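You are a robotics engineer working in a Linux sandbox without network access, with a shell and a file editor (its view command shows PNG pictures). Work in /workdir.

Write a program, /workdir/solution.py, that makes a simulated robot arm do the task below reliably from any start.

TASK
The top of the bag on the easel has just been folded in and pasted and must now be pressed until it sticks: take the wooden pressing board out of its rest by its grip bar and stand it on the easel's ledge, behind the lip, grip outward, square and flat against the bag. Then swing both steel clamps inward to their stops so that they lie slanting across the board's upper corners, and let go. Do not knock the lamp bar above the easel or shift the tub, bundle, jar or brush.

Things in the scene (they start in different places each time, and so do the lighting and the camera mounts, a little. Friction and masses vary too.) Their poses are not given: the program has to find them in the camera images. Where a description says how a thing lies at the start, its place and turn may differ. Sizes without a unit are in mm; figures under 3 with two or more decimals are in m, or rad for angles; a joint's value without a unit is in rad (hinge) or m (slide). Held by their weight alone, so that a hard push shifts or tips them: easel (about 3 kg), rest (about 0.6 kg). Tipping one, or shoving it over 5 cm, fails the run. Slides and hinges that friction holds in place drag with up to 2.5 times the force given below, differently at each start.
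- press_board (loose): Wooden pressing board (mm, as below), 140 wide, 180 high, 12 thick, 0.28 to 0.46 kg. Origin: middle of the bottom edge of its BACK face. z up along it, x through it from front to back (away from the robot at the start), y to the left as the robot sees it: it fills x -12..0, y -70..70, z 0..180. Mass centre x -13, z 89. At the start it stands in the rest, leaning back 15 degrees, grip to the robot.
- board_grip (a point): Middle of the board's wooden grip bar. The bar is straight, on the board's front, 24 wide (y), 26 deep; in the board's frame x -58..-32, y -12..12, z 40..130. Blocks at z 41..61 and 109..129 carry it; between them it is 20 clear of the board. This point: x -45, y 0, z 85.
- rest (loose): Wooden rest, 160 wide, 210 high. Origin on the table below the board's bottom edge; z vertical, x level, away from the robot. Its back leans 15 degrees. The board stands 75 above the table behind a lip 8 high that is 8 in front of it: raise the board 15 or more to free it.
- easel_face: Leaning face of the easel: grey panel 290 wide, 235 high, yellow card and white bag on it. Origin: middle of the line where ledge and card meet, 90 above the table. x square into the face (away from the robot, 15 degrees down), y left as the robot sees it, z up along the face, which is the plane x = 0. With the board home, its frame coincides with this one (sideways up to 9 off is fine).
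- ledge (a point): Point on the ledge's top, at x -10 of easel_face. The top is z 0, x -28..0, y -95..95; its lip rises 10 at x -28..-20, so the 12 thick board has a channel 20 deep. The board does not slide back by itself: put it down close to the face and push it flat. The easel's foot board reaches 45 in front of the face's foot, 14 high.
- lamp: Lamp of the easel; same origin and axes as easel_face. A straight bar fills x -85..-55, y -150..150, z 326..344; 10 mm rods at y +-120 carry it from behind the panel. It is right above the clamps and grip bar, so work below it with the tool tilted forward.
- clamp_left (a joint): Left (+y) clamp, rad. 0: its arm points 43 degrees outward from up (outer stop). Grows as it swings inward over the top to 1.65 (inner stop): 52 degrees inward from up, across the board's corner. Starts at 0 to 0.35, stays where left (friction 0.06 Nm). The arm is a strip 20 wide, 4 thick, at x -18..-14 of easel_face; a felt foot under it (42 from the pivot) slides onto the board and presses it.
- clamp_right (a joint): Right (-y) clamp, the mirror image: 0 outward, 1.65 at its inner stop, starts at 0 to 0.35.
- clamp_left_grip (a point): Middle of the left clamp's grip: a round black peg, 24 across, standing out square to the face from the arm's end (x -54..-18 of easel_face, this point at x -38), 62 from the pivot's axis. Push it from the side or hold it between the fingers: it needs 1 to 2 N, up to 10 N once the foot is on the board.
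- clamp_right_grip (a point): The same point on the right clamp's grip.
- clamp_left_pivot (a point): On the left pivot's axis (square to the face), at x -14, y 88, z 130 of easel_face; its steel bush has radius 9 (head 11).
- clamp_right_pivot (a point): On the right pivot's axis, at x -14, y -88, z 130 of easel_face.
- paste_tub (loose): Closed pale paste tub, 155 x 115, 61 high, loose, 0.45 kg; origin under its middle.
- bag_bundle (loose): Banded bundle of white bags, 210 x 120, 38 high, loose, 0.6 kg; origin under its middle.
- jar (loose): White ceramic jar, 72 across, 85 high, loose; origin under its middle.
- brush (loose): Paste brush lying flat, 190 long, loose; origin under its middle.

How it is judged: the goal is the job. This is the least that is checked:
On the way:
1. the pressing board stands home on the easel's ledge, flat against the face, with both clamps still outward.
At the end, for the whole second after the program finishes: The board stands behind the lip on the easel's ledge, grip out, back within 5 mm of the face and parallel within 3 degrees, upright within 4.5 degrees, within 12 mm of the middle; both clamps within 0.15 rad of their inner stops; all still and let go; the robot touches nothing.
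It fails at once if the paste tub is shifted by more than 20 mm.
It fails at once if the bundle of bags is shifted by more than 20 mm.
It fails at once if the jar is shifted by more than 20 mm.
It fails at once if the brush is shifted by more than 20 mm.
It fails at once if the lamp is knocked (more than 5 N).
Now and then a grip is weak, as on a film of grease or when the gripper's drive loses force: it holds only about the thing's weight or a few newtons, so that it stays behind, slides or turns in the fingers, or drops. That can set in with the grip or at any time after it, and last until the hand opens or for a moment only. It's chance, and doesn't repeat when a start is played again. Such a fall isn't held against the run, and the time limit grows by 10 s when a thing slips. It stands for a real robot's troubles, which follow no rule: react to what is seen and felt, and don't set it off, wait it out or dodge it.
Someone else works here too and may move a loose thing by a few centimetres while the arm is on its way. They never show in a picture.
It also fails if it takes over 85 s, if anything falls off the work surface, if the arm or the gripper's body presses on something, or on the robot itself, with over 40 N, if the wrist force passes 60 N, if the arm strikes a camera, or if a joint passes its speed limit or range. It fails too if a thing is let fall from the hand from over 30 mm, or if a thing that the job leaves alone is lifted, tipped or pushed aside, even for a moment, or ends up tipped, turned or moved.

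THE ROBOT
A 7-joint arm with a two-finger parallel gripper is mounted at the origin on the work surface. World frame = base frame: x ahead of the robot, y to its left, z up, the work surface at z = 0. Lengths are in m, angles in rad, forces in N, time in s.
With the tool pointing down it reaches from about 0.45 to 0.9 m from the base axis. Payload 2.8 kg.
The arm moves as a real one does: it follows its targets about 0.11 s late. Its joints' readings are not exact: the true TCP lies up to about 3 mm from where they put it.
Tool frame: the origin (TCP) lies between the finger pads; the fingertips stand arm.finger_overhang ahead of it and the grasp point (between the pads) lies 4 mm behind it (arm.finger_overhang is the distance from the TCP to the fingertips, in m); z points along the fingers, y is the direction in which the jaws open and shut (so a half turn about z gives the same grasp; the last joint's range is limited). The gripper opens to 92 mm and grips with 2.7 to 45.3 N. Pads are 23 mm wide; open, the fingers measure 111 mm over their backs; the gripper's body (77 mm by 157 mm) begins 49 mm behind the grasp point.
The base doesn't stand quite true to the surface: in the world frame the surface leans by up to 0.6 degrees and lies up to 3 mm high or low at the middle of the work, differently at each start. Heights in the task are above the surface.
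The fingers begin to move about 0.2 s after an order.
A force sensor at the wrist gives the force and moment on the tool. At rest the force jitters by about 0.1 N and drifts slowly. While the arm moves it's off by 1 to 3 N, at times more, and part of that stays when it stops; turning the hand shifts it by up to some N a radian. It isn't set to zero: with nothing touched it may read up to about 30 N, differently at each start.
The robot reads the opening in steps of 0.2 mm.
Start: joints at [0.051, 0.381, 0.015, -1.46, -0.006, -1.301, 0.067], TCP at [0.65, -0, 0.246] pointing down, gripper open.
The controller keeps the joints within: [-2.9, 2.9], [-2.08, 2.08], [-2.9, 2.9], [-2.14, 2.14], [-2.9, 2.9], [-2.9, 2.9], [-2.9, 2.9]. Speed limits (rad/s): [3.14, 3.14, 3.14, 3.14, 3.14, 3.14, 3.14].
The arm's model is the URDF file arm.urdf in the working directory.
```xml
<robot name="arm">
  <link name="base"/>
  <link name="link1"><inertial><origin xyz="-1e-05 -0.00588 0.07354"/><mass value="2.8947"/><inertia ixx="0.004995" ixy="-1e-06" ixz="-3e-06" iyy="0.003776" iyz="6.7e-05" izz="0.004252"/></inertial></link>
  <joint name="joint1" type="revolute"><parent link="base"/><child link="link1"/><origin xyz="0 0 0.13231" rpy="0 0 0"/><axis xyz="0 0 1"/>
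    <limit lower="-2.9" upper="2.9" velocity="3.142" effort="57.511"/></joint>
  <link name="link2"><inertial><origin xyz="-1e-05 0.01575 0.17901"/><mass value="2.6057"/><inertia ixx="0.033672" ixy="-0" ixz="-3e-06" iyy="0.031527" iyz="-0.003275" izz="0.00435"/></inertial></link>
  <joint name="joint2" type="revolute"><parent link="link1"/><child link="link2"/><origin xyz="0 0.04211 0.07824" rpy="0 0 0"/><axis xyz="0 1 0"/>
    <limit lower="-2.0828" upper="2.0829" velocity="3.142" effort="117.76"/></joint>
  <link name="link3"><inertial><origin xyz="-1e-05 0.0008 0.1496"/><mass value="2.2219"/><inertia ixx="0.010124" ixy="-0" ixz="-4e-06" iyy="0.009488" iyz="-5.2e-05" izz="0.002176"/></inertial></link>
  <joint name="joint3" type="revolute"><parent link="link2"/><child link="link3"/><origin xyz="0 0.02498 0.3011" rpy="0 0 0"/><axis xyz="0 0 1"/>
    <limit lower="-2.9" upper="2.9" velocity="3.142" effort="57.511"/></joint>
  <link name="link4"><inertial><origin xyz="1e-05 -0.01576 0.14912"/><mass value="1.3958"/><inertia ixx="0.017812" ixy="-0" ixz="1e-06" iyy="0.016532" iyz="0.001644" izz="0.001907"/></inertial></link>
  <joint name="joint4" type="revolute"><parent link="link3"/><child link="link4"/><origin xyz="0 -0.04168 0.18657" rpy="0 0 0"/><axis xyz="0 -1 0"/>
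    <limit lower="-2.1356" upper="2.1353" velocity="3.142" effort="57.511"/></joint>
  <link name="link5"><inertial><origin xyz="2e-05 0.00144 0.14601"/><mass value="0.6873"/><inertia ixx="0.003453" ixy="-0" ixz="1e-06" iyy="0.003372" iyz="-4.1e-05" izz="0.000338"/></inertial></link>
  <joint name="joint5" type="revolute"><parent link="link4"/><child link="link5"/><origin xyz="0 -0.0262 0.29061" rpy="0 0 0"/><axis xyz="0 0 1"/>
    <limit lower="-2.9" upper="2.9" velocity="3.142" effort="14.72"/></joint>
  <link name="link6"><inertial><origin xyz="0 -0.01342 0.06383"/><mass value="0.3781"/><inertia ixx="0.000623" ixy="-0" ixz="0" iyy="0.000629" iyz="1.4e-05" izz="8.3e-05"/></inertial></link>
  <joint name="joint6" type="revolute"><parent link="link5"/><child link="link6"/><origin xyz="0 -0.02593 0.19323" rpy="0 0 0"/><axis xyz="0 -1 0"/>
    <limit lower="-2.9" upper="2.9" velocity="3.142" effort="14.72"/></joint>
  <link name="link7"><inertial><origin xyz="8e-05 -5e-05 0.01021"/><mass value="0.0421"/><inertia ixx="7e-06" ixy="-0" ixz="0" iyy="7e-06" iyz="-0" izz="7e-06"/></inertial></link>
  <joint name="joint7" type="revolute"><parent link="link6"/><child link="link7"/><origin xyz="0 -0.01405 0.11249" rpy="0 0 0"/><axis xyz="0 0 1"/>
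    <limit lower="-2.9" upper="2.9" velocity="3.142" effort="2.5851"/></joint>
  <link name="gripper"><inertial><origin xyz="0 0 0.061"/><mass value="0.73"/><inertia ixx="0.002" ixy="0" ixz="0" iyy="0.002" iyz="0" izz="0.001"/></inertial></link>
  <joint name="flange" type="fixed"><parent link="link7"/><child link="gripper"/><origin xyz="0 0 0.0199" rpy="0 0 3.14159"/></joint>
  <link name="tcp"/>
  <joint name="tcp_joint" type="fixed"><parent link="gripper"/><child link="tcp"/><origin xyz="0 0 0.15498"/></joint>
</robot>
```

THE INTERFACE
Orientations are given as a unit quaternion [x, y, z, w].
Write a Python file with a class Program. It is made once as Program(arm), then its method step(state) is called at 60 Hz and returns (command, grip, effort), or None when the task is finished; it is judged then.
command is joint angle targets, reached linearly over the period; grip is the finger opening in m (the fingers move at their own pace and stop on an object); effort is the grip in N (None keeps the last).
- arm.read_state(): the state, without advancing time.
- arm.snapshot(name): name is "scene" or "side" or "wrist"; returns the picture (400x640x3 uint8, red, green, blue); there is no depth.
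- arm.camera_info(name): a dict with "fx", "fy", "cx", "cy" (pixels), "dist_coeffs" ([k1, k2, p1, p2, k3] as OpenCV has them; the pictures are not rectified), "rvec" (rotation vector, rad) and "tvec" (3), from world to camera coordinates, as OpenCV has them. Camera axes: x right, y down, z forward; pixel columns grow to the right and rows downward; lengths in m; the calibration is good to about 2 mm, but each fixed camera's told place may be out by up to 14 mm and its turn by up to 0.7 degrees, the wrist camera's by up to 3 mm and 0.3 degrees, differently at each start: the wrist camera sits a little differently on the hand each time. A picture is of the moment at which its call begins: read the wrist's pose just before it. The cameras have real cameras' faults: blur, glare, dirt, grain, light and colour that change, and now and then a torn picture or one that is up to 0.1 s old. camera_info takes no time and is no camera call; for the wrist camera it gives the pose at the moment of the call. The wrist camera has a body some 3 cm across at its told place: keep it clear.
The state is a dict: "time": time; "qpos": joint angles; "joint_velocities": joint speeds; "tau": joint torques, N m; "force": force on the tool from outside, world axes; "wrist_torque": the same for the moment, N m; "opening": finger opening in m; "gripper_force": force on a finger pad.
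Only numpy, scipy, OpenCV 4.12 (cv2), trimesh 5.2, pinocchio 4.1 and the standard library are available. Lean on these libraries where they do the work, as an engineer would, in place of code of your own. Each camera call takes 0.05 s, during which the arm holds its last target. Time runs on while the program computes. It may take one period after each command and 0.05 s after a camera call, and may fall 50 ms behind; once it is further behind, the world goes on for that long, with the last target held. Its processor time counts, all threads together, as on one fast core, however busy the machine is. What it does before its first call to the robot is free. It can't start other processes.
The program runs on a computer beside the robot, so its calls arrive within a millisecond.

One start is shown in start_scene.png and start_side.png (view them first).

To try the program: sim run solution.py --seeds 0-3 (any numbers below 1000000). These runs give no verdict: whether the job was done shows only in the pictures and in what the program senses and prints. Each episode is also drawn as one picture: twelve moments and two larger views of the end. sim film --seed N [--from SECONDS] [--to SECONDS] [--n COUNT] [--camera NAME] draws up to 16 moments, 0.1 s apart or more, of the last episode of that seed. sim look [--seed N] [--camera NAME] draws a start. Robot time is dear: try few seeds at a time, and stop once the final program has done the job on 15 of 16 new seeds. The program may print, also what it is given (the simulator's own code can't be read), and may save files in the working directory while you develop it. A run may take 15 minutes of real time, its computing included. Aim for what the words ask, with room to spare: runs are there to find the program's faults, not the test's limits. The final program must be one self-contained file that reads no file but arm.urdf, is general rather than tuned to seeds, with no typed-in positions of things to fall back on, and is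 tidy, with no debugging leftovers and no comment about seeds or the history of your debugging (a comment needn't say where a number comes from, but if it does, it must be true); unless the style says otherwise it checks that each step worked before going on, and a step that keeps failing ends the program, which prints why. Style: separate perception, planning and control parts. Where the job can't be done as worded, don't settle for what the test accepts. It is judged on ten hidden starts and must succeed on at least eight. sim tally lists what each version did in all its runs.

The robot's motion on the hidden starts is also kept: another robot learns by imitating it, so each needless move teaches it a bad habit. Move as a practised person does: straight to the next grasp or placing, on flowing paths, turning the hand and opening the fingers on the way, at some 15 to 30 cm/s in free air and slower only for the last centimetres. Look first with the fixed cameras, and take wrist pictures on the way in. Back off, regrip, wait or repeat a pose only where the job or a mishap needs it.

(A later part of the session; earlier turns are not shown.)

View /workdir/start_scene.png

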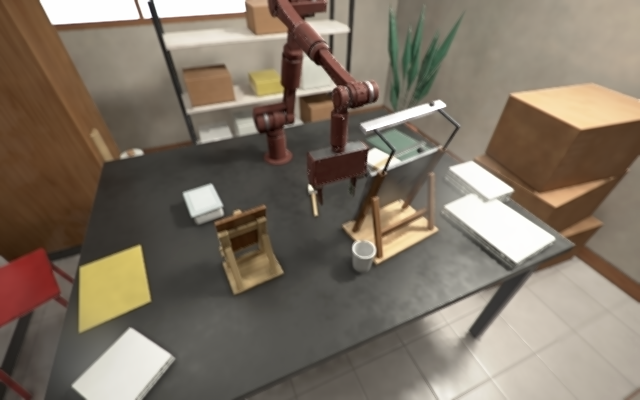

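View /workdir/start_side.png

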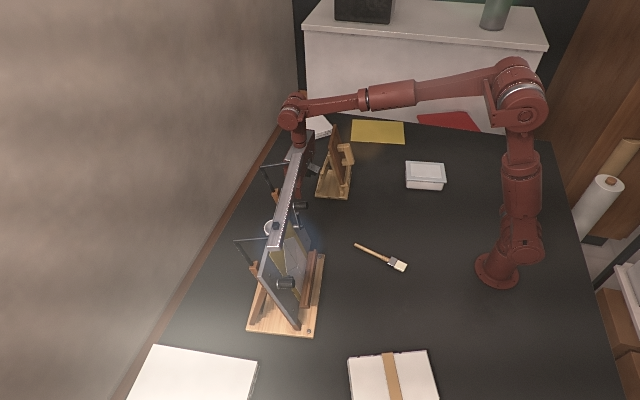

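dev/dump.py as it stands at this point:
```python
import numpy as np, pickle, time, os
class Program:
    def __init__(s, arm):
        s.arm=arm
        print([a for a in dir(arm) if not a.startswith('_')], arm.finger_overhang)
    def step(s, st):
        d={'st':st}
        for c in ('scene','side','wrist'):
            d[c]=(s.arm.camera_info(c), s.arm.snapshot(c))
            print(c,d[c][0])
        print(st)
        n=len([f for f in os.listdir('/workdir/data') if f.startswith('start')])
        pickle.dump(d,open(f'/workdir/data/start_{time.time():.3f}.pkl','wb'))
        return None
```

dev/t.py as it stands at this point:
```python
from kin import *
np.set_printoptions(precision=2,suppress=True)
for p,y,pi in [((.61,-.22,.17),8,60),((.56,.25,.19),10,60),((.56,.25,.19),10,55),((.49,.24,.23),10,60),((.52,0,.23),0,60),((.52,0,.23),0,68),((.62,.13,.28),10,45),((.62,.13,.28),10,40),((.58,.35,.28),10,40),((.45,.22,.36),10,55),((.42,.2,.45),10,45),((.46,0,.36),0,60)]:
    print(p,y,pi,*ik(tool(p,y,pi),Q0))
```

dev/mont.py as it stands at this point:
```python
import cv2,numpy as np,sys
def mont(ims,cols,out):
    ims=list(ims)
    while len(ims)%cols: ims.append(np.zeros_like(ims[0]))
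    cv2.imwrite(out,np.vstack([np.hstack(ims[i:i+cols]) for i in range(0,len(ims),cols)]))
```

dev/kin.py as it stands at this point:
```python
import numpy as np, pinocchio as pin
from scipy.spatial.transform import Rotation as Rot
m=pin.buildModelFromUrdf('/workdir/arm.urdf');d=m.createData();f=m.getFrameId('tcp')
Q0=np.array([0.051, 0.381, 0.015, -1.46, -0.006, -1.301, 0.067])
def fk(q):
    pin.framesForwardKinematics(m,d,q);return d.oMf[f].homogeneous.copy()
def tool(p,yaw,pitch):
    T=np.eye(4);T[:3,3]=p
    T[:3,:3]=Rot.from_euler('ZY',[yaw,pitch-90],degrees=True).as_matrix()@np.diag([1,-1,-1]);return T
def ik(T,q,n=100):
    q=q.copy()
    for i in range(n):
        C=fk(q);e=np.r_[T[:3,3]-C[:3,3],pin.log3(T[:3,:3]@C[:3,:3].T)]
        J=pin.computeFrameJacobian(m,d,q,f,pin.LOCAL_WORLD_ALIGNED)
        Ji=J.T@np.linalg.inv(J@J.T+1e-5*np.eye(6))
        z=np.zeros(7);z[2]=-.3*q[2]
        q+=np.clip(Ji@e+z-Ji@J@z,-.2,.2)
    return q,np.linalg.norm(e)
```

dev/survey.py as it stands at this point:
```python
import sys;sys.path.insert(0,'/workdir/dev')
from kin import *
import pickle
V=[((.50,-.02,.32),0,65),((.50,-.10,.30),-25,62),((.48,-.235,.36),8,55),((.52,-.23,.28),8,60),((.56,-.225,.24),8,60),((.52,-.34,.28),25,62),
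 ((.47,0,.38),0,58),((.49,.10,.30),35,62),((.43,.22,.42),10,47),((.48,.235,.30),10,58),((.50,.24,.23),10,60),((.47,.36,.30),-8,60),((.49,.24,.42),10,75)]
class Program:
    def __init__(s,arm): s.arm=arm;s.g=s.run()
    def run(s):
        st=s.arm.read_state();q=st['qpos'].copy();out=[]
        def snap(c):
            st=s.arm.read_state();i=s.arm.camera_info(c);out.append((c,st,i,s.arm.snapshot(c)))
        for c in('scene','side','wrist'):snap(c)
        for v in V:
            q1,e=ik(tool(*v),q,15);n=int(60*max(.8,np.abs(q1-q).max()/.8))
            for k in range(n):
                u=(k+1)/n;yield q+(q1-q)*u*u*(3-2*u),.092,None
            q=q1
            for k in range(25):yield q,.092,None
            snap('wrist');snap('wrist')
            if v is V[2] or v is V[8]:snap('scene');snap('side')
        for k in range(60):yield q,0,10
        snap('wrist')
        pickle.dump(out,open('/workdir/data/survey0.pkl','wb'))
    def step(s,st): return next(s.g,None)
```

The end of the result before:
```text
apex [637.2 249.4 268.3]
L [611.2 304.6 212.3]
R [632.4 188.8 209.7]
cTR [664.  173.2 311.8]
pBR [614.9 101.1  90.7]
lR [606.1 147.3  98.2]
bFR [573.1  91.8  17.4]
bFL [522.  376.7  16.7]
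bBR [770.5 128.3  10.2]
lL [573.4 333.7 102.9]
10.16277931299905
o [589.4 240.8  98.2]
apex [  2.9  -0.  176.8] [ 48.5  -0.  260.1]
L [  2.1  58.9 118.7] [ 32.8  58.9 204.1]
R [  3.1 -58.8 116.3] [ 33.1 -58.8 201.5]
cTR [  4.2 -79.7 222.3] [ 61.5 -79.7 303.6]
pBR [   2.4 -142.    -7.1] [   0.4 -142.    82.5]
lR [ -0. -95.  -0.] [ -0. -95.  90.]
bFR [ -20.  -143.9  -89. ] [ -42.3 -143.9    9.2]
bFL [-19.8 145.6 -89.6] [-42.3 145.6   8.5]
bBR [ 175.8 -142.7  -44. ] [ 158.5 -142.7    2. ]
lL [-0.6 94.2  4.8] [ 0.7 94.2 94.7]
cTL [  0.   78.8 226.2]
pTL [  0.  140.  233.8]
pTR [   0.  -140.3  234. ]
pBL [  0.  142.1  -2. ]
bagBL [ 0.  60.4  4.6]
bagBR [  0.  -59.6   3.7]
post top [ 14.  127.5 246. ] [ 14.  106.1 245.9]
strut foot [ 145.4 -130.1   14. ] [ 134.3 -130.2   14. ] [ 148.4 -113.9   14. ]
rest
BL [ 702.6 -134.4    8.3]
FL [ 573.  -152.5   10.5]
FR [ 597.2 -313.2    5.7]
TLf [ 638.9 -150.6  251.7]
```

```bash
cd /workdir; sed -i '/print/d' dev/dump.py; sim run dev/dump.py --seeds 2-15 | tail -2; ls data | wc -l; cat > dev/t.py <<'E'
from survey import *
np.set_printoptions(precision=1,suppress=True)
D=pickle.load(open('/workdir/data/survey0.pkl','rb'))
W=[d for d in D if d[0]=='wrist'][2::2]
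for v,w in zip(V,W):
    T=tool(*v);C=fk(w[1]['qpos']);print((C[:3,3]-T[:3,3])*1000,np.degrees(pin.log3(C[:3,:3]@T[:3,:3].T)),w[1]['force'],w[1]['wrist_torque']*100)
print(D[-1][1])
E
python3 dev/t.py
```

```text
  peaks (forces smoothed over 0.04 s; joint_speed as a share of its limit): {'wrist_N': 0.29, 'joint_speed': 0.0}
14 run
17
[ 0.1 -0.9 -0.3] [ 0.   0.1 -0.1] [  8.6  16.7 -27.6] [24.6 44.7 18. ]
[-0.   0.1  0.2] [ 0. -0. -0.] [  8.8  16.4 -27.9] [56.4 58.2 32.7]
[-0.2 -0.2 -0.4] [-0.1  0.   0.1] [  8.   16.6 -27.7] [ 5.5 67.7 26.2]
[ 0.1 -0.1  0.1] [-0.  0.  0.] [  8.3  16.6 -27.5] [10.  55.6 18.9]
[0.6 1.3 0. ] [-0.  -0.   0.2] [  8.7  16.8 -27.9] [10.9 54.2 18.8]
[1.  1.3 0. ] [ 0.  -0.   0.2] [  7.7  16.3 -27.6] [-9.3 37.7  7.3]
[ 0.3 -0.5 -0.3] [ 0.1  0.  -0.1] [  8.2  16.4 -27.9] [19.7 64.1 25.7]
[-0.1 -1.4 -0.1] [ 0.   0.  -0.2] [  8.4  16.8 -27.4] [-16.8  25.7   1.6]
[-0.6  1.6  0.4] [ 0.  -0.   0.1] [  8.2  16.6 -27.3] [-5.3 82.7 25.4]
[-0.1 -0.1 -0.8] [-0.   0.1  0. ] [  8.2  16.8 -27.7] [ 7.4 58.3 21.2]
[ 0.2 -0.1  0.2] [ 0. -0. -0.] [  8.3  16.3 -27.2] [ 8.3 53.8 17.3]
[-1.2  1.2 -0.4] [-0.   0.   0.2] [  8.6  16.5 -27.2] [32.6 60.4 29.4]
[ 0.8 -1.6 -0.4] [-0.1  0.  -0.1] [  8.3  16.6 -27.4] [21.8 15.2  8. ]
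{'time': 21.2167, 'qpos': array([ 0.6, -0. , -0. , -1.6, -0.1, -1.3,  0.4]), 'joint_velocities': array([ 0.,  0., -0., -0., -0., -0.,  0.]), 'tau': array([  1.1, -13.2,   1.1,  12.9,  -0.1,   0.1,   0.1]), 'force': array([  8.8,  16.5, -27.6]), 'wrist_torque': array([0.2, 0.1, 0.1]), 'gripper_force': 0.0, 'opening': 0.00041}
```

```bash
cd /workdir; mkdir -p src; cat > src/0_head.py <<'E'
"""Stand the pressing board on the easel and swing both clamps over it.

Parts: geometry (shapes of the things), perception (box models fitted to colour edges),
planning (tool poses and paths), control (smooth motion, force sensing) and the task itself.
"""
from collections import deque
from dataclasses import dataclass
from pathlib import Path

import cv2
import numpy as np
import pinocchio as pin
from scipy import ndimage
from scipy.spatial.transform import Rotation

cv2.setNumThreads(1)

MM = 1e-3
DEG = np.pi / 180
TICK = 1 / 60


E
cat > src/1_geom.py <<'E'
# ======================================================================== geometry

def frame(xyz=(0, 0, 0), yaw=0.0, pitch=0.0, roll=0.0):
    pose = np.eye(4)
    pose[:3, :3] = pin.rpy.rpyToMatrix(float(roll), float(pitch), float(yaw))
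    pose[:3, 3] = xyz
    return pose


def shift(x=0.0, y=0.0, z=0.0):
    """A translation given in mm."""
    return frame(np.array([x, y, z]) * MM)


def apply(pose, points):
    return np.asarray(points) @ pose[:3, :3].T + pose[:3, 3]


def inverse(pose):
    return np.linalg.inv(pose)


def twisted(twist):
    """The rigid motion of a shift (first three numbers) and a rotation vector (last three)."""
    pose = np.eye(4)
    pose[:3, :3] = pin.exp3(np.asarray(twist[3:], float))
    pose[:3, 3] = twist[:3]
    return pose


def twist_of(pose):
    return np.r_[pose[:3, 3], pin.log3(pose[:3, :3])]


def heading(pose):
    """The turn about the vertical of a frame whose y axis is about level."""
    return np.arctan2(-pose[0, 1], pose[1, 1])


LEAN = 15 * DEG
FACE_ON_EASEL = frame((0, 0, 90 * MM), pitch=LEAN)   # the easel's own frame lies on the table
BOARD_ON_REST = frame((0, 0, 75 * MM), pitch=LEAN)
BAR_WIDTH = 24 * MM
PIVOT_Y, PIVOT_Z, CLAMP_ARM, PEG_RADIUS = 88.0, 130.0, 62.0, 12.0   # mm
CLAMP_OUTWARD, CLAMP_STOP = 43 * DEG, 1.65
LEFT, RIGHT = 1, -1

TABLE, PALE, BROWN, GREY, YELLOW, WHITE, BLACK, ROBOT = range(8)
WARM = np.array([0, 1, 1, 0, 1, 0, 0, 0])            # which of these colours are yellowish


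@dataclass
class Box:
    pose: np.ndarray
    half: np.ndarray
    colour: int
    outlined: bool = True     # False: it only hides other things


def box(x, y, z, colour, parent=np.eye(4), outlined=True):
    """A box from its extents in mm."""
    span = np.array([x, y, z], float) * MM
    return Box(parent @ frame(span.mean(1)), np.abs(span[:, 1] - span[:, 0]) / 2, colour, outlined)


def strut(foot, head, y, thickness, colour):
    """A beam between two (x, z) points in mm."""
    run = np.subtract(head, foot)
    parent = shift(foot[0], 0, foot[1]) @ frame(pitch=np.arctan2(*run))
    return box((-thickness / 2, thickness / 2), y, (0, np.hypot(*run)), colour, parent)


def placed(boxes, pose, outlined=True):
    return [Box(pose @ b.pose, b.half, b.colour, b.outlined and outlined) for b in boxes]


def peg_centre(side, angle):
    """(y, z) of a clamp's peg on the easel's face, in mm."""
    lean = CLAMP_OUTWARD - angle
    return side * (PIVOT_Y + CLAMP_ARM * np.sin(lean)), PIVOT_Z + CLAMP_ARM * np.cos(lean)


def clamp_boxes(side, angle):
    """A clamp in the frame of the easel's face; it is only used to mask what lies behind it."""
    arm = shift(0, side * PIVOT_Y, PIVOT_Z) @ frame(roll=-side * (CLAMP_OUTWARD - angle))
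    return [box((-24, -12), (-13, 13), (-12, 74), ROBOT, arm, False),
            box((-55, -18), (-17, 17), (48, 76), ROBOT, arm, False)]


def hand_boxes(opening):
    """The hand in the tool frame, a little too large."""
    gap = opening / MM / 2
    parts = [box((-41, 41), (-82, 82), (-135, -49), ROBOT, outlined=False)]
    for side in (LEFT, RIGHT):
        parts += [box((-14, 14), (side * (gap - 3), side * (gap + 14)), (-40, 11), ROBOT, outlined=False),
                  box((-20, 20), (side * (gap - 3), side * (gap + 45)), (-55, -34), ROBOT, outlined=False)]
    return parts


BOARD = [box((-12, 0), (-70, 70), (0, 180), BROWN),
         box((-58, -32), (-12, 12), (40, 130), PALE),
         box((-32, -12), (-11, 11), (41, 61), PALE),
         box((-32, -12), (-11, 11), (109, 129), PALE)]

REST_FOOT = box((-30, 100), (-80, 80), (0, 10), PALE)
REST = [REST_FOOT,
        box((-26, 0), (-75, 75), (-10, 0), PALE, BOARD_ON_REST),
        box((-26, -20), (-75, 75), (0, 8), PALE, BOARD_ON_REST),
        box((0, 12), (-50, 50), (110, 135), PALE, BOARD_ON_REST)]
for _side in (LEFT, RIGHT):
    REST += [box((0, 14), (_side * 48, _side * 68), (-65, 140), PALE, BOARD_ON_REST),
             strut((88, 8), (40, 160), (_side * 51, _side * 65), 12, PALE)]

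EASEL_FOOT = box((-45, 155), (-145, 145), (0, 14), PALE)
LAMP = box((-85, -55), (-150, 150), (326, 344), WHITE, FACE_ON_EASEL)
EASEL = [EASEL_FOOT, LAMP,
         box((2, 12), (-145, 145), (-2, 235), GREY, FACE_ON_EASEL),
         box((0.5, 2), (-80, 80), (0, 225), YELLOW, FACE_ON_EASEL),
         box((0, 1), (-60, 60), (0, 118), WHITE, FACE_ON_EASEL),
         box((0, 1), (-42.4, 42.4), (-42.4, 42.4), WHITE,
             FACE_ON_EASEL @ shift(z=118) @ frame(roll=45 * DEG)),
         box((-28, 2), (-95, 95), (-14, 0), BROWN, FACE_ON_EASEL),
         box((-28, -20), (-95, 95), (0, 10), BROWN, FACE_ON_EASEL),
         box((125, 137), (-110, 110), (65, 90), BROWN)]
for _side in (LEFT, RIGHT):
    EASEL += [box((12, 30), (_side * 109, _side * 131), (-78, 250), BROWN, FACE_ON_EASEL),
              strut((141, 12), (88, 255), (_side * 111, _side * 129), 14, BROWN)]


E
cat > src/2_perc.py <<'E'
# ======================================================================== perception

class Picture:
    """A rectified picture with its camera's pose, and whatever of the robot hides the view."""
    _maps = {}

    def __init__(self, image, info, camera_from_world=None, hidden_by=()):
        self.K = np.array([[info["fx"], 0, info["cx"]], [0, info["fy"], info["cy"]], [0, 0, 1]])
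        key = (self.K.tobytes(), np.asarray(info["dist_coeffs"]).tobytes())
        if key not in self._maps:
            self._maps[key] = cv2.initUndistortRectifyMap(
                self.K, np.asarray(info["dist_coeffs"], float), None, self.K, image.shape[1::-1], cv2.CV_16SC2)
        self.rgb = cv2.remap(image, *self._maps[key], cv2.INTER_LINEAR,
                             borderMode=cv2.BORDER_REPLICATE).astype(np.float32)
        self.view = self.told_view(info) if camera_from_world is None else camera_from_world
        self.eye = inverse(self.view)[:3, 3]
        self.hidden_by = list(hidden_by)

    @staticmethod
    def told_view(info):
        return twisted(np.r_[np.ravel(info["tvec"]), np.ravel(info["rvec"])])

    def project(self, points):
        """Pixels and depths of world points."""
        local = apply(self.view, points)
        depth = np.maximum(local[..., 2], 1e-3)
        return local[..., :2] / depth[..., None] * self.K.diagonal()[:2] + self.K[:2, 2], depth

    def contains(self, pixels, margin):
        return np.all((pixels > margin) & (pixels < np.array(self.rgb.shape[1::-1]) - 1 - margin), -1)

    def sample(self, pixels):
        """Colours at an array of pixels."""
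        flat = np.ascontiguousarray(pixels, np.float32).reshape(pixels.shape[0], -1, 2)
        colours = cv2.remap(self.rgb, flat, None, cv2.INTER_LINEAR, borderMode=cv2.BORDER_REPLICATE)
        return colours.reshape(*pixels.shape[:-1], 3)


WARMTH = np.array([0.35, 0.65, -1.0], np.float32)     # yellowness from relative red, green and blue
BRIGHTNESS = np.array([0.3, 0.5, 0.2], np.float32)
DARK_LEVEL = 14.0                                     # keeps the grain of dark parts from counting


def first_hits(eye, targets, boxes, shrink=0.0):
    """For rays from the eye through the targets: the first box hit (-1: none) and how far along (target: 1)."""
    poses = np.array([b.pose for b in boxes], np.float32)
    half = np.maximum(np.array([b.half for b in boxes], np.float32) - shrink, 1e-5)
    origin = np.einsum("bji,bj->bi", poses[:, :3, :3], np.float32(eye) - poses[:, :3, 3])
    rays = poses[:, :3, :3].transpose(0, 2, 1) @ np.float32(targets - eye).T
    rate = 1 / np.where(np.abs(rays) < 1e-9, np.float32(1e-9), rays)
    middle, reach = -origin[..., None] * rate, half[..., None] * np.abs(rate)
    enter, leave = (middle - reach).max(1), (middle + reach).min(1)
    enter[(enter > leave) | (enter < 0)] = np.inf
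    along = enter.min(0)
    return np.where(np.isfinite(along), enter.argmin(0), -1), along


class Model:
    """A thing made of boxes, with points spread along their edges."""

    def __init__(self, boxes, spacing):
        self.boxes = boxes
        points, tangents = [], []
        for b in (b for b in boxes if b.outlined):
            for axis in range(3):
                count = int(round(2 * b.half[axis] / spacing))
                others = [(axis + 1) % 3, (axis + 2) % 3]
                corners = {tuple(np.where(b.half[others] > MM, signs, -1))
                           for signs in ((1, 1), (1, -1), (-1, 1), (-1, -1))}
                for corner in sorted(corners):
                    local = np.zeros((count, 3))
                    local[:, axis] = (2 * (np.arange(count) + 0.5) / max(count, 1) - 1) * b.half[axis]
                    local[:, others] = corner * b.half[others]
                    points.append(apply(b.pose, local))
                    tangents.append(np.tile(b.pose[:3, axis], (count, 1)))
        self.points, self.tangents = np.vstack(points), np.vstack(tangents)


class Edges:
    """The colour edges that a model at a given pose should show in a picture."""

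    def __init__(self, model, pose, picture, others):
        self.picture = picture
        points, tangents = apply(pose, model.points), model.tangents @ pose[:3, :3].T
        boxes = placed(model.boxes, pose) + list(others) + picture.hidden_by
        pixels, depth = picture.project(points)
        keep = picture.contains(pixels, 5) & (depth > 0.03)
        keep[keep] = first_hits(picture.eye, points[keep], boxes, 0.3 * MM)[1] > 1 - 1.5 * MM / depth[keep]
        points, tangents, pixels, depth = points[keep], tangents[keep], pixels[keep], depth[keep]

        across = np.cross(tangents, points - picture.eye)
        across *= (2 * depth / picture.K[0, 0] / np.linalg.norm(across, axis=1))[:, None]
        colours = np.array([b.colour for b in boxes] + [TABLE])
        hits = first_hits(picture.eye, np.vstack([points + across, points - across]), boxes)[0]
        ahead, behind = colours[hits].reshape(2, -1)
        keep = (ahead != behind) & (ahead != ROBOT) & (behind != ROBOT)
        self.points, self.pixels = points[keep], pixels[keep]
        self.warming = (WARM[ahead] - WARM[behind])[keep]
        self.weight = np.where(self.warming != 0, 1.0, 0.5)

        along = picture.project(self.points + MM * tangents[keep])[0] - self.pixels
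        self.along = along / np.maximum(np.linalg.norm(along, axis=1, keepdims=True), 1e-9)
        normal = self.along[:, ::-1] * [1, -1]
        outward = picture.project(self.points + across[keep])[0] - self.pixels
        self.normal = normal * np.where((normal * outward).sum(1) < 0, -1, 1)[:, None]

    def __len__(self):
        return len(self.points)

    def jacobian(self, pose):
        """Pixels that each edge moves along its normal per unit twist of the thing's frame."""
        pull = np.stack([((self.picture.project(self.points + 1e-4 * axis)[0] - self.pixels)
                          * self.normal).sum(1) / 1e-4 for axis in pose[:3, :3].T], 1)
        return np.hstack([pull, np.cross(apply(inverse(pose), self.points), pull)])

    def strength(self, reach):
        """How much the picture looks like each edge, at every pixel within reach along its normal."""
        offsets = np.arange(-reach - 3, reach + 4, dtype=np.float32)
        line = np.float32(self.pixels[:, None] + self.normal[:, None] * offsets[:, None])
        profile = sum(self.picture.sample(line + np.float32(k * self.along[:, None]))
                      for k in (-3.2, -1.6, 0, 1.6, 3.2)) / 5
        slope = ndimage.gaussian_filter1d(profile, 1.1, axis=1, order=1)
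        level = ndimage.uniform_filter1d(profile, 13, axis=1, mode="nearest") + DARK_LEVEL
        slope = (slope / level)[:, 3:-3]
        warm, bright = slope @ WARMTH, np.abs(slope @ BRIGHTNESS)
        sign = self.warming[:, None]
        signed = sign * warm
        return np.where(sign != 0, np.maximum(signed + np.minimum(0.4 * bright, 2 * signed + 0.015), 0),
                        0.5 * bright + 0.3 * np.abs(warm))


@dataclass
class Fit:
    pose: np.ndarray
    support: float          # share of the expected edges that were found
    count: float            # how many were expected
    sigma: np.ndarray       # standard deviation of the twist


HALF_STRENGTH = 0.035
TRIALS = np.random.default_rng(0).normal(size=(3, 1200, 6)).astype(np.float32)


def search_pose(model, pose, picture, spread, others=()):
    """Try many poses around a guess (spread: standard deviations of its twist); return the best one."""
    edges = Edges(model, pose, picture, others)
    if len(edges) < 8:
        return pose
    gain = np.float32(edges.jacobian(pose) * spread)
    scale = float(np.median(np.linalg.norm(gain, axis=1)))
    reach = int(np.clip(3.5 * scale, 5, 110))
    strength = edges.strength(reach)
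    strength = strength / (strength + HALF_STRENGTH)
    rows = np.arange(len(edges)) * strength.shape[1] + reach
    best = np.zeros((1, 6), np.float32)
    for noise, size in zip(TRIALS, (1.15, 0.35, 0.12)):
        blur = max(0.22 * size * scale, 0.7)
        soft = ndimage.gaussian_filter1d(ndimage.maximum_filter1d(strength, 2 * int(blur / 2) + 1, axis=1), blur / 1.5, axis=1)
        soft = np.float32((soft - soft.mean(1, keepdims=True)) * edges.weight[:, None])
        trials = np.vstack([best, np.resize(best, noise.shape) + size * noise])
        moves = np.clip(np.rint(trials @ gain.T), -reach, reach).astype(np.intp)
        score = soft.take(moves + rows).mean(1) - 0.002 * (trials ** 2).sum(1)
        best = trials[np.argsort(-score)[:10]]
    return pose @ twisted(best[0] * spread)


def refine_pose(model, pose, picture, spread, others=(), guess=None):
    """Snap a nearly right pose onto the edges by robust least squares, held loosely to the guess."""
    guess = pose if guess is None else guess
    fit = Fit(pose, 0.0, 0.0, spread)
    for reach in (6, 3):
        edges = Edges(model, pose, picture, others)
        if len(edges) < 8:
            return Fit(pose, 0.0, len(edges), spread)
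        offset, power = strongest_offsets(edges.strength(reach + 1))
        jacobian = edges.jacobian(pose)
        away = twist_of(inverse(guess) @ pose)
        step = np.zeros(6)
        for tolerance in np.geomspace(reach / 2, 0.8, 4):
            weight = edges.weight * power / (1 + ((offset - jacobian @ step) / tolerance) ** 2) ** 2
            information = 0.3 * jacobian.T @ (weight[:, None] * jacobian) + np.diag(spread ** -2.0)
            step = np.linalg.solve(information, 0.3 * jacobian.T @ (weight * offset) - away / spread ** 2)
        pose = pose @ twisted(step)
        found = (np.abs(offset - jacobian @ step) < 1.3) * np.minimum(2 * power, 1)
        fit = Fit(pose, np.average(found, weights=edges.weight), edges.weight.sum(),
                  np.sqrt(np.linalg.inv(information).diagonal()))
    return fit


def strongest_offsets(strength):
    """Sub-pixel place and saturated height (0 to 1) of the main peak in each row."""
    middle = strength[:, 1:-1]
    offsets = np.arange(middle.shape[1]) - middle.shape[1] // 2
    peaks = (middle >= strength[:, :-2]) & (middle > strength[:, 2:])
    best = (peaks * middle * np.exp(-0.5 * (offsets / offsets[-1]) ** 2)).argmax(1)
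    rows = np.arange(len(best))
    left, top, right = (strength[rows, best + k] for k in range(3))
    fraction = np.clip(0.5 * (left - right) / np.minimum(left - 2 * top + right, -1e-6), -0.5, 0.5)
    return offsets[best] + fraction, peaks[rows, best] * top / (top + HALF_STRENGTH)


def locate(model, guess, picture, spread, others=()):
    pose = search_pose(model, guess, picture, spread, others)
    return refine_pose(model, pose, picture, spread, others, guess)


def spread_of(x, y, z, roll, pitch, yaw):
    """Standard deviations in mm and degrees."""
    return np.r_[np.array([x, y, z]) * MM, np.array([roll, pitch, yaw]) * DEG]


class TableMap:
    """Yellowness of the table in front of the robot as seen from above, to find wooden plates on it."""
    CELL = 5 * MM
    XS, YS = np.arange(0.2, 1.0, CELL), np.arange(-0.65, 0.65, CELL)

    def __init__(self, pictures):
        grid = np.stack(np.meshgrid(self.XS, self.YS, [10 * MM], indexing="ij"), -1)[:, :, 0]
        self.slopes = []
        for picture in pictures:
            pixels = picture.project(grid)[0]
            colours = cv2.GaussianBlur(picture.sample(pixels), (0, 0), 1.2)
            warmth = np.log(colours + DARK_LEVEL) @ WARMTH
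            slope = np.stack(np.gradient(warmth)) * picture.contains(pixels, 2)
            self.slopes.append(np.float32(slope / (np.hypot(*slope) + HALF_STRENGTH)))

    def plates(self, plate, yaws, count):
        """The likeliest poses on the table of a thing that has this plate lying flat."""
        size = 2 * int(np.hypot(*plate.half[:2]) / self.CELL) + 7
        xy = np.stack(np.meshgrid(*[(np.arange(size) - size // 2) * self.CELL] * 2, indexing="ij"), -1)
        scores = []
        for yaw in yaws:
            depth = (plate.half[:2] - np.abs(xy @ frame(yaw=yaw)[:2, :2])).min(-1)
            outline = np.float32(np.gradient(np.tanh(depth / self.CELL)))
            scores.append(sum(
                cv2.dilate(sum(cv2.filter2D(s, -1, o, borderType=cv2.BORDER_CONSTANT)
                               for s, o in zip(slope, outline)), np.ones((5, 5)))
                for slope in self.slopes))
        score, turn = cv2.GaussianBlur(np.max(scores, 0), (0, 0), 1.5), np.argmax(scores, 0)
        rows, columns = np.nonzero(score == ndimage.maximum_filter(score, 11))
        order = np.argsort(-score[rows, columns])[:count]
        return [frame((self.XS[i], self.YS[j], 0), yaws[turn[i, j]]) @ frame(-plate.pose[:3, 3] * [1, 1, 0])
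                for i, j in zip(rows[order], columns[order])]


def find_on_table(model, guesses, pictures, others=()):
    """Test rough guesses against the fixed cameras' pictures; return the best one, refined."""
    spread = spread_of(10, 10, 4, 0.3, 0.3, 4)
    best = None
    for guess in guesses:
        fits = [locate(model, guess, picture, spread, others) for picture in pictures]
        counts = np.array([f.count for f in fits]) + 1e-6
        supports = np.array([f.support for f in fits])
        trust = counts * supports ** 4 + 1e-9
        twist = np.average([twist_of(inverse(guess) @ f.pose) for f in fits], 0, trust)
        fit = Fit(guess @ twisted(twist * [1, 1, 0, 0, 0, 1]),
                  supports @ counts / (counts.sum() + 15), counts.sum(), spread)
        if best is None or fit.support > best.support:
            best = fit
    return best


E
cat > dev/common.py <<'E'
import sys,glob,pickle,time,os
os.environ['OMP_NUM_THREADS']='1';os.environ['OPENBLAS_NUM_THREADS']='1'
sys.path.insert(0,'/workdir/dev')
__file__='/workdir/solution.py'
exec(''.join(open(f).read() for f in sorted(glob.glob('/workdir/src/*.py'))))
from mont import mont
import kin
np.set_printoptions(precision=1,suppress=True,linewidth=170)
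def draw(pic,items,s=2,im=None):
    if im is None: im=cv2.resize(pic.rgb[...,::-1].astype('u1'),None,fx=s,fy=s,interpolation=cv2.INTER_CUBIC)
    for model,pose,others in items:
        e=Edges(model,pose,pic,others)
        for p,a,w in zip(e.pixels,e.along,e.warming):
            p=(p+.5)*s-.5
            cv2.line(im,tuple(((p-a*s*1.5)*16).astype(int)),tuple(((p+a*s*1.5)*16).astype(int)),(0,255,0) if w else (255,100,0),1,cv2.LINE_AA,4)
    return im
def show(T): return np.r_[T[:3,3]*1000,np.degrees(pin.rpy.matrixToRpy(T[:3,:3]))]
def pic_of(st,info,im): return Picture(im,info,hidden_by=placed(hand_boxes(st['opening']),kin.fk(st['qpos'])))
E
cat > dev/fit0.py <<'E'
from common import *
D=pickle.load(open('/workdir/data/survey0.pkl','rb'))
W=[d for d in D if d[0]=='wrist'];W=[W[0]]+W[1::2]
ME=Model(EASEL+placed(clamp_boxes(1,.15)+clamp_boxes(-1,.15),FACE_ON_EASEL),.012);MR=Model(REST+placed(BOARD,BOARD_ON_REST),.010)
E0=frame((.589,.241,.004),10*DEG);R0=frame((.615,-.228,0),8*DEG)
ims=[]
for k,w in enumerate(W):
    p=pic_of(*w[1:]);t=time.time()
    sp=spread_of(8,8,3,.4,.4,2)
    e=locate(ME,E0,p,sp);t=time.time()-t;r=locate(MR,R0,p,sp)
    print(k,show(e.pose),'%.2f %d'%(e.support,e.count),'|',show(r.pose),'%.2f %d'%(r.support,r.count),'%.0f ms'%(t*1e3))
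    ims.append(draw(p,[(ME,e.pose,()),(MR,r.pose,())]))
mont([ims[i][:600] for i in (0,7,9,10,2,5)],2,'/workdir/pics/a.png')
E
python3 dev/fit0.py
```

View /workdir/pics/a.png

```text
0 [592.5 241.8   4.   -0.    0.   10.4] 0.67 108 | [ 617.6 -236.2    0.5    0.     0.     8.5] 0.80 46 15 ms
1 [589.5 240.6   4.1   0.    0.1   9.8] 0.47 189 | [ 613.4 -226.     0.7   -0.1    0.4    8.3] 0.60 107 16 ms
2 [583.  243.9   4.1  -0.1  -0.1   9.3] 0.60 38 | [ 612.  -229.6   -0.4    0.1   -0.     8.9] 0.53 120 6 ms
3 [585.  240.1   3.4   0.1   0.1  10.2] 0.48 129 | [ 614.5 -225.    -1.9   -0.1   -0.     8.3] 0.65 114 9 ms
4 [586.2 242.    4.    0.    0.   10.8] 0.45 59 | [ 614.5 -225.4   -1.9   -0.2    0.1    8.2] 0.68 118 6 ms
5 [585.8 241.9   3.9   0.   -0.   10.3] 0.73 34 | [ 614.7 -225.6   -1.9   -0.1    0.     8. ] 0.85 64 5 ms
6 [588.9 241.8   4.1   0.    0.   10. ] 0.64 25 | [ 610.3 -230.6    1.8   -0.4   -0.     8.2] 0.66 133 5 ms
7 [589.1 239.8   7.2  -0.1  -0.   10.2] 0.78 201 | [ 614.  -226.1    0.7   -0.1    0.4    8.7] 0.68 127 19 ms
8 [591.2 239.8   6.1   0.1   0.1  10.4] 0.78 140 | [ 615. -228.    0.    0.   -0.    8.] 0.00 0 11 ms
9 [592.6 242.2   5.8   0.1   0.1  10.1] 0.78 158 | [ 625.  -225.8    0.6    0.     0.     7.3] 0.74 19 14 ms
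10 [592.4 242.5   7.8   0.    0.1   9.6] 0.83 129 | [ 615. -228.    0.    0.   -0.    8.] 0.00 0 11 ms
11 [592.5 242.6   6.5   0.    0.1   9.6] 0.77 114 | [ 615. -228.    0.    0.   -0.    8.] 0.00 0 10 ms
12 [591.8 246.1   9.9   0.4   0.2  10.4] 0.77 211 | [ 615. -228.    0.    0.   -0.    8.] 0.00 0 19 ms
13 [591.3 241.9   6.5   0.1   0.4   9.9] 0.69 207 | [ 614.1 -228.3    0.1    0.     0.     8.2] 0.89 40 16 ms
14 [591.7 242.    7.4   0.1   0.4  10. ] 0.76 204 | [ 615.  -234.7    0.7    0.     0.     8.1] 0.97 33 17 ms
```

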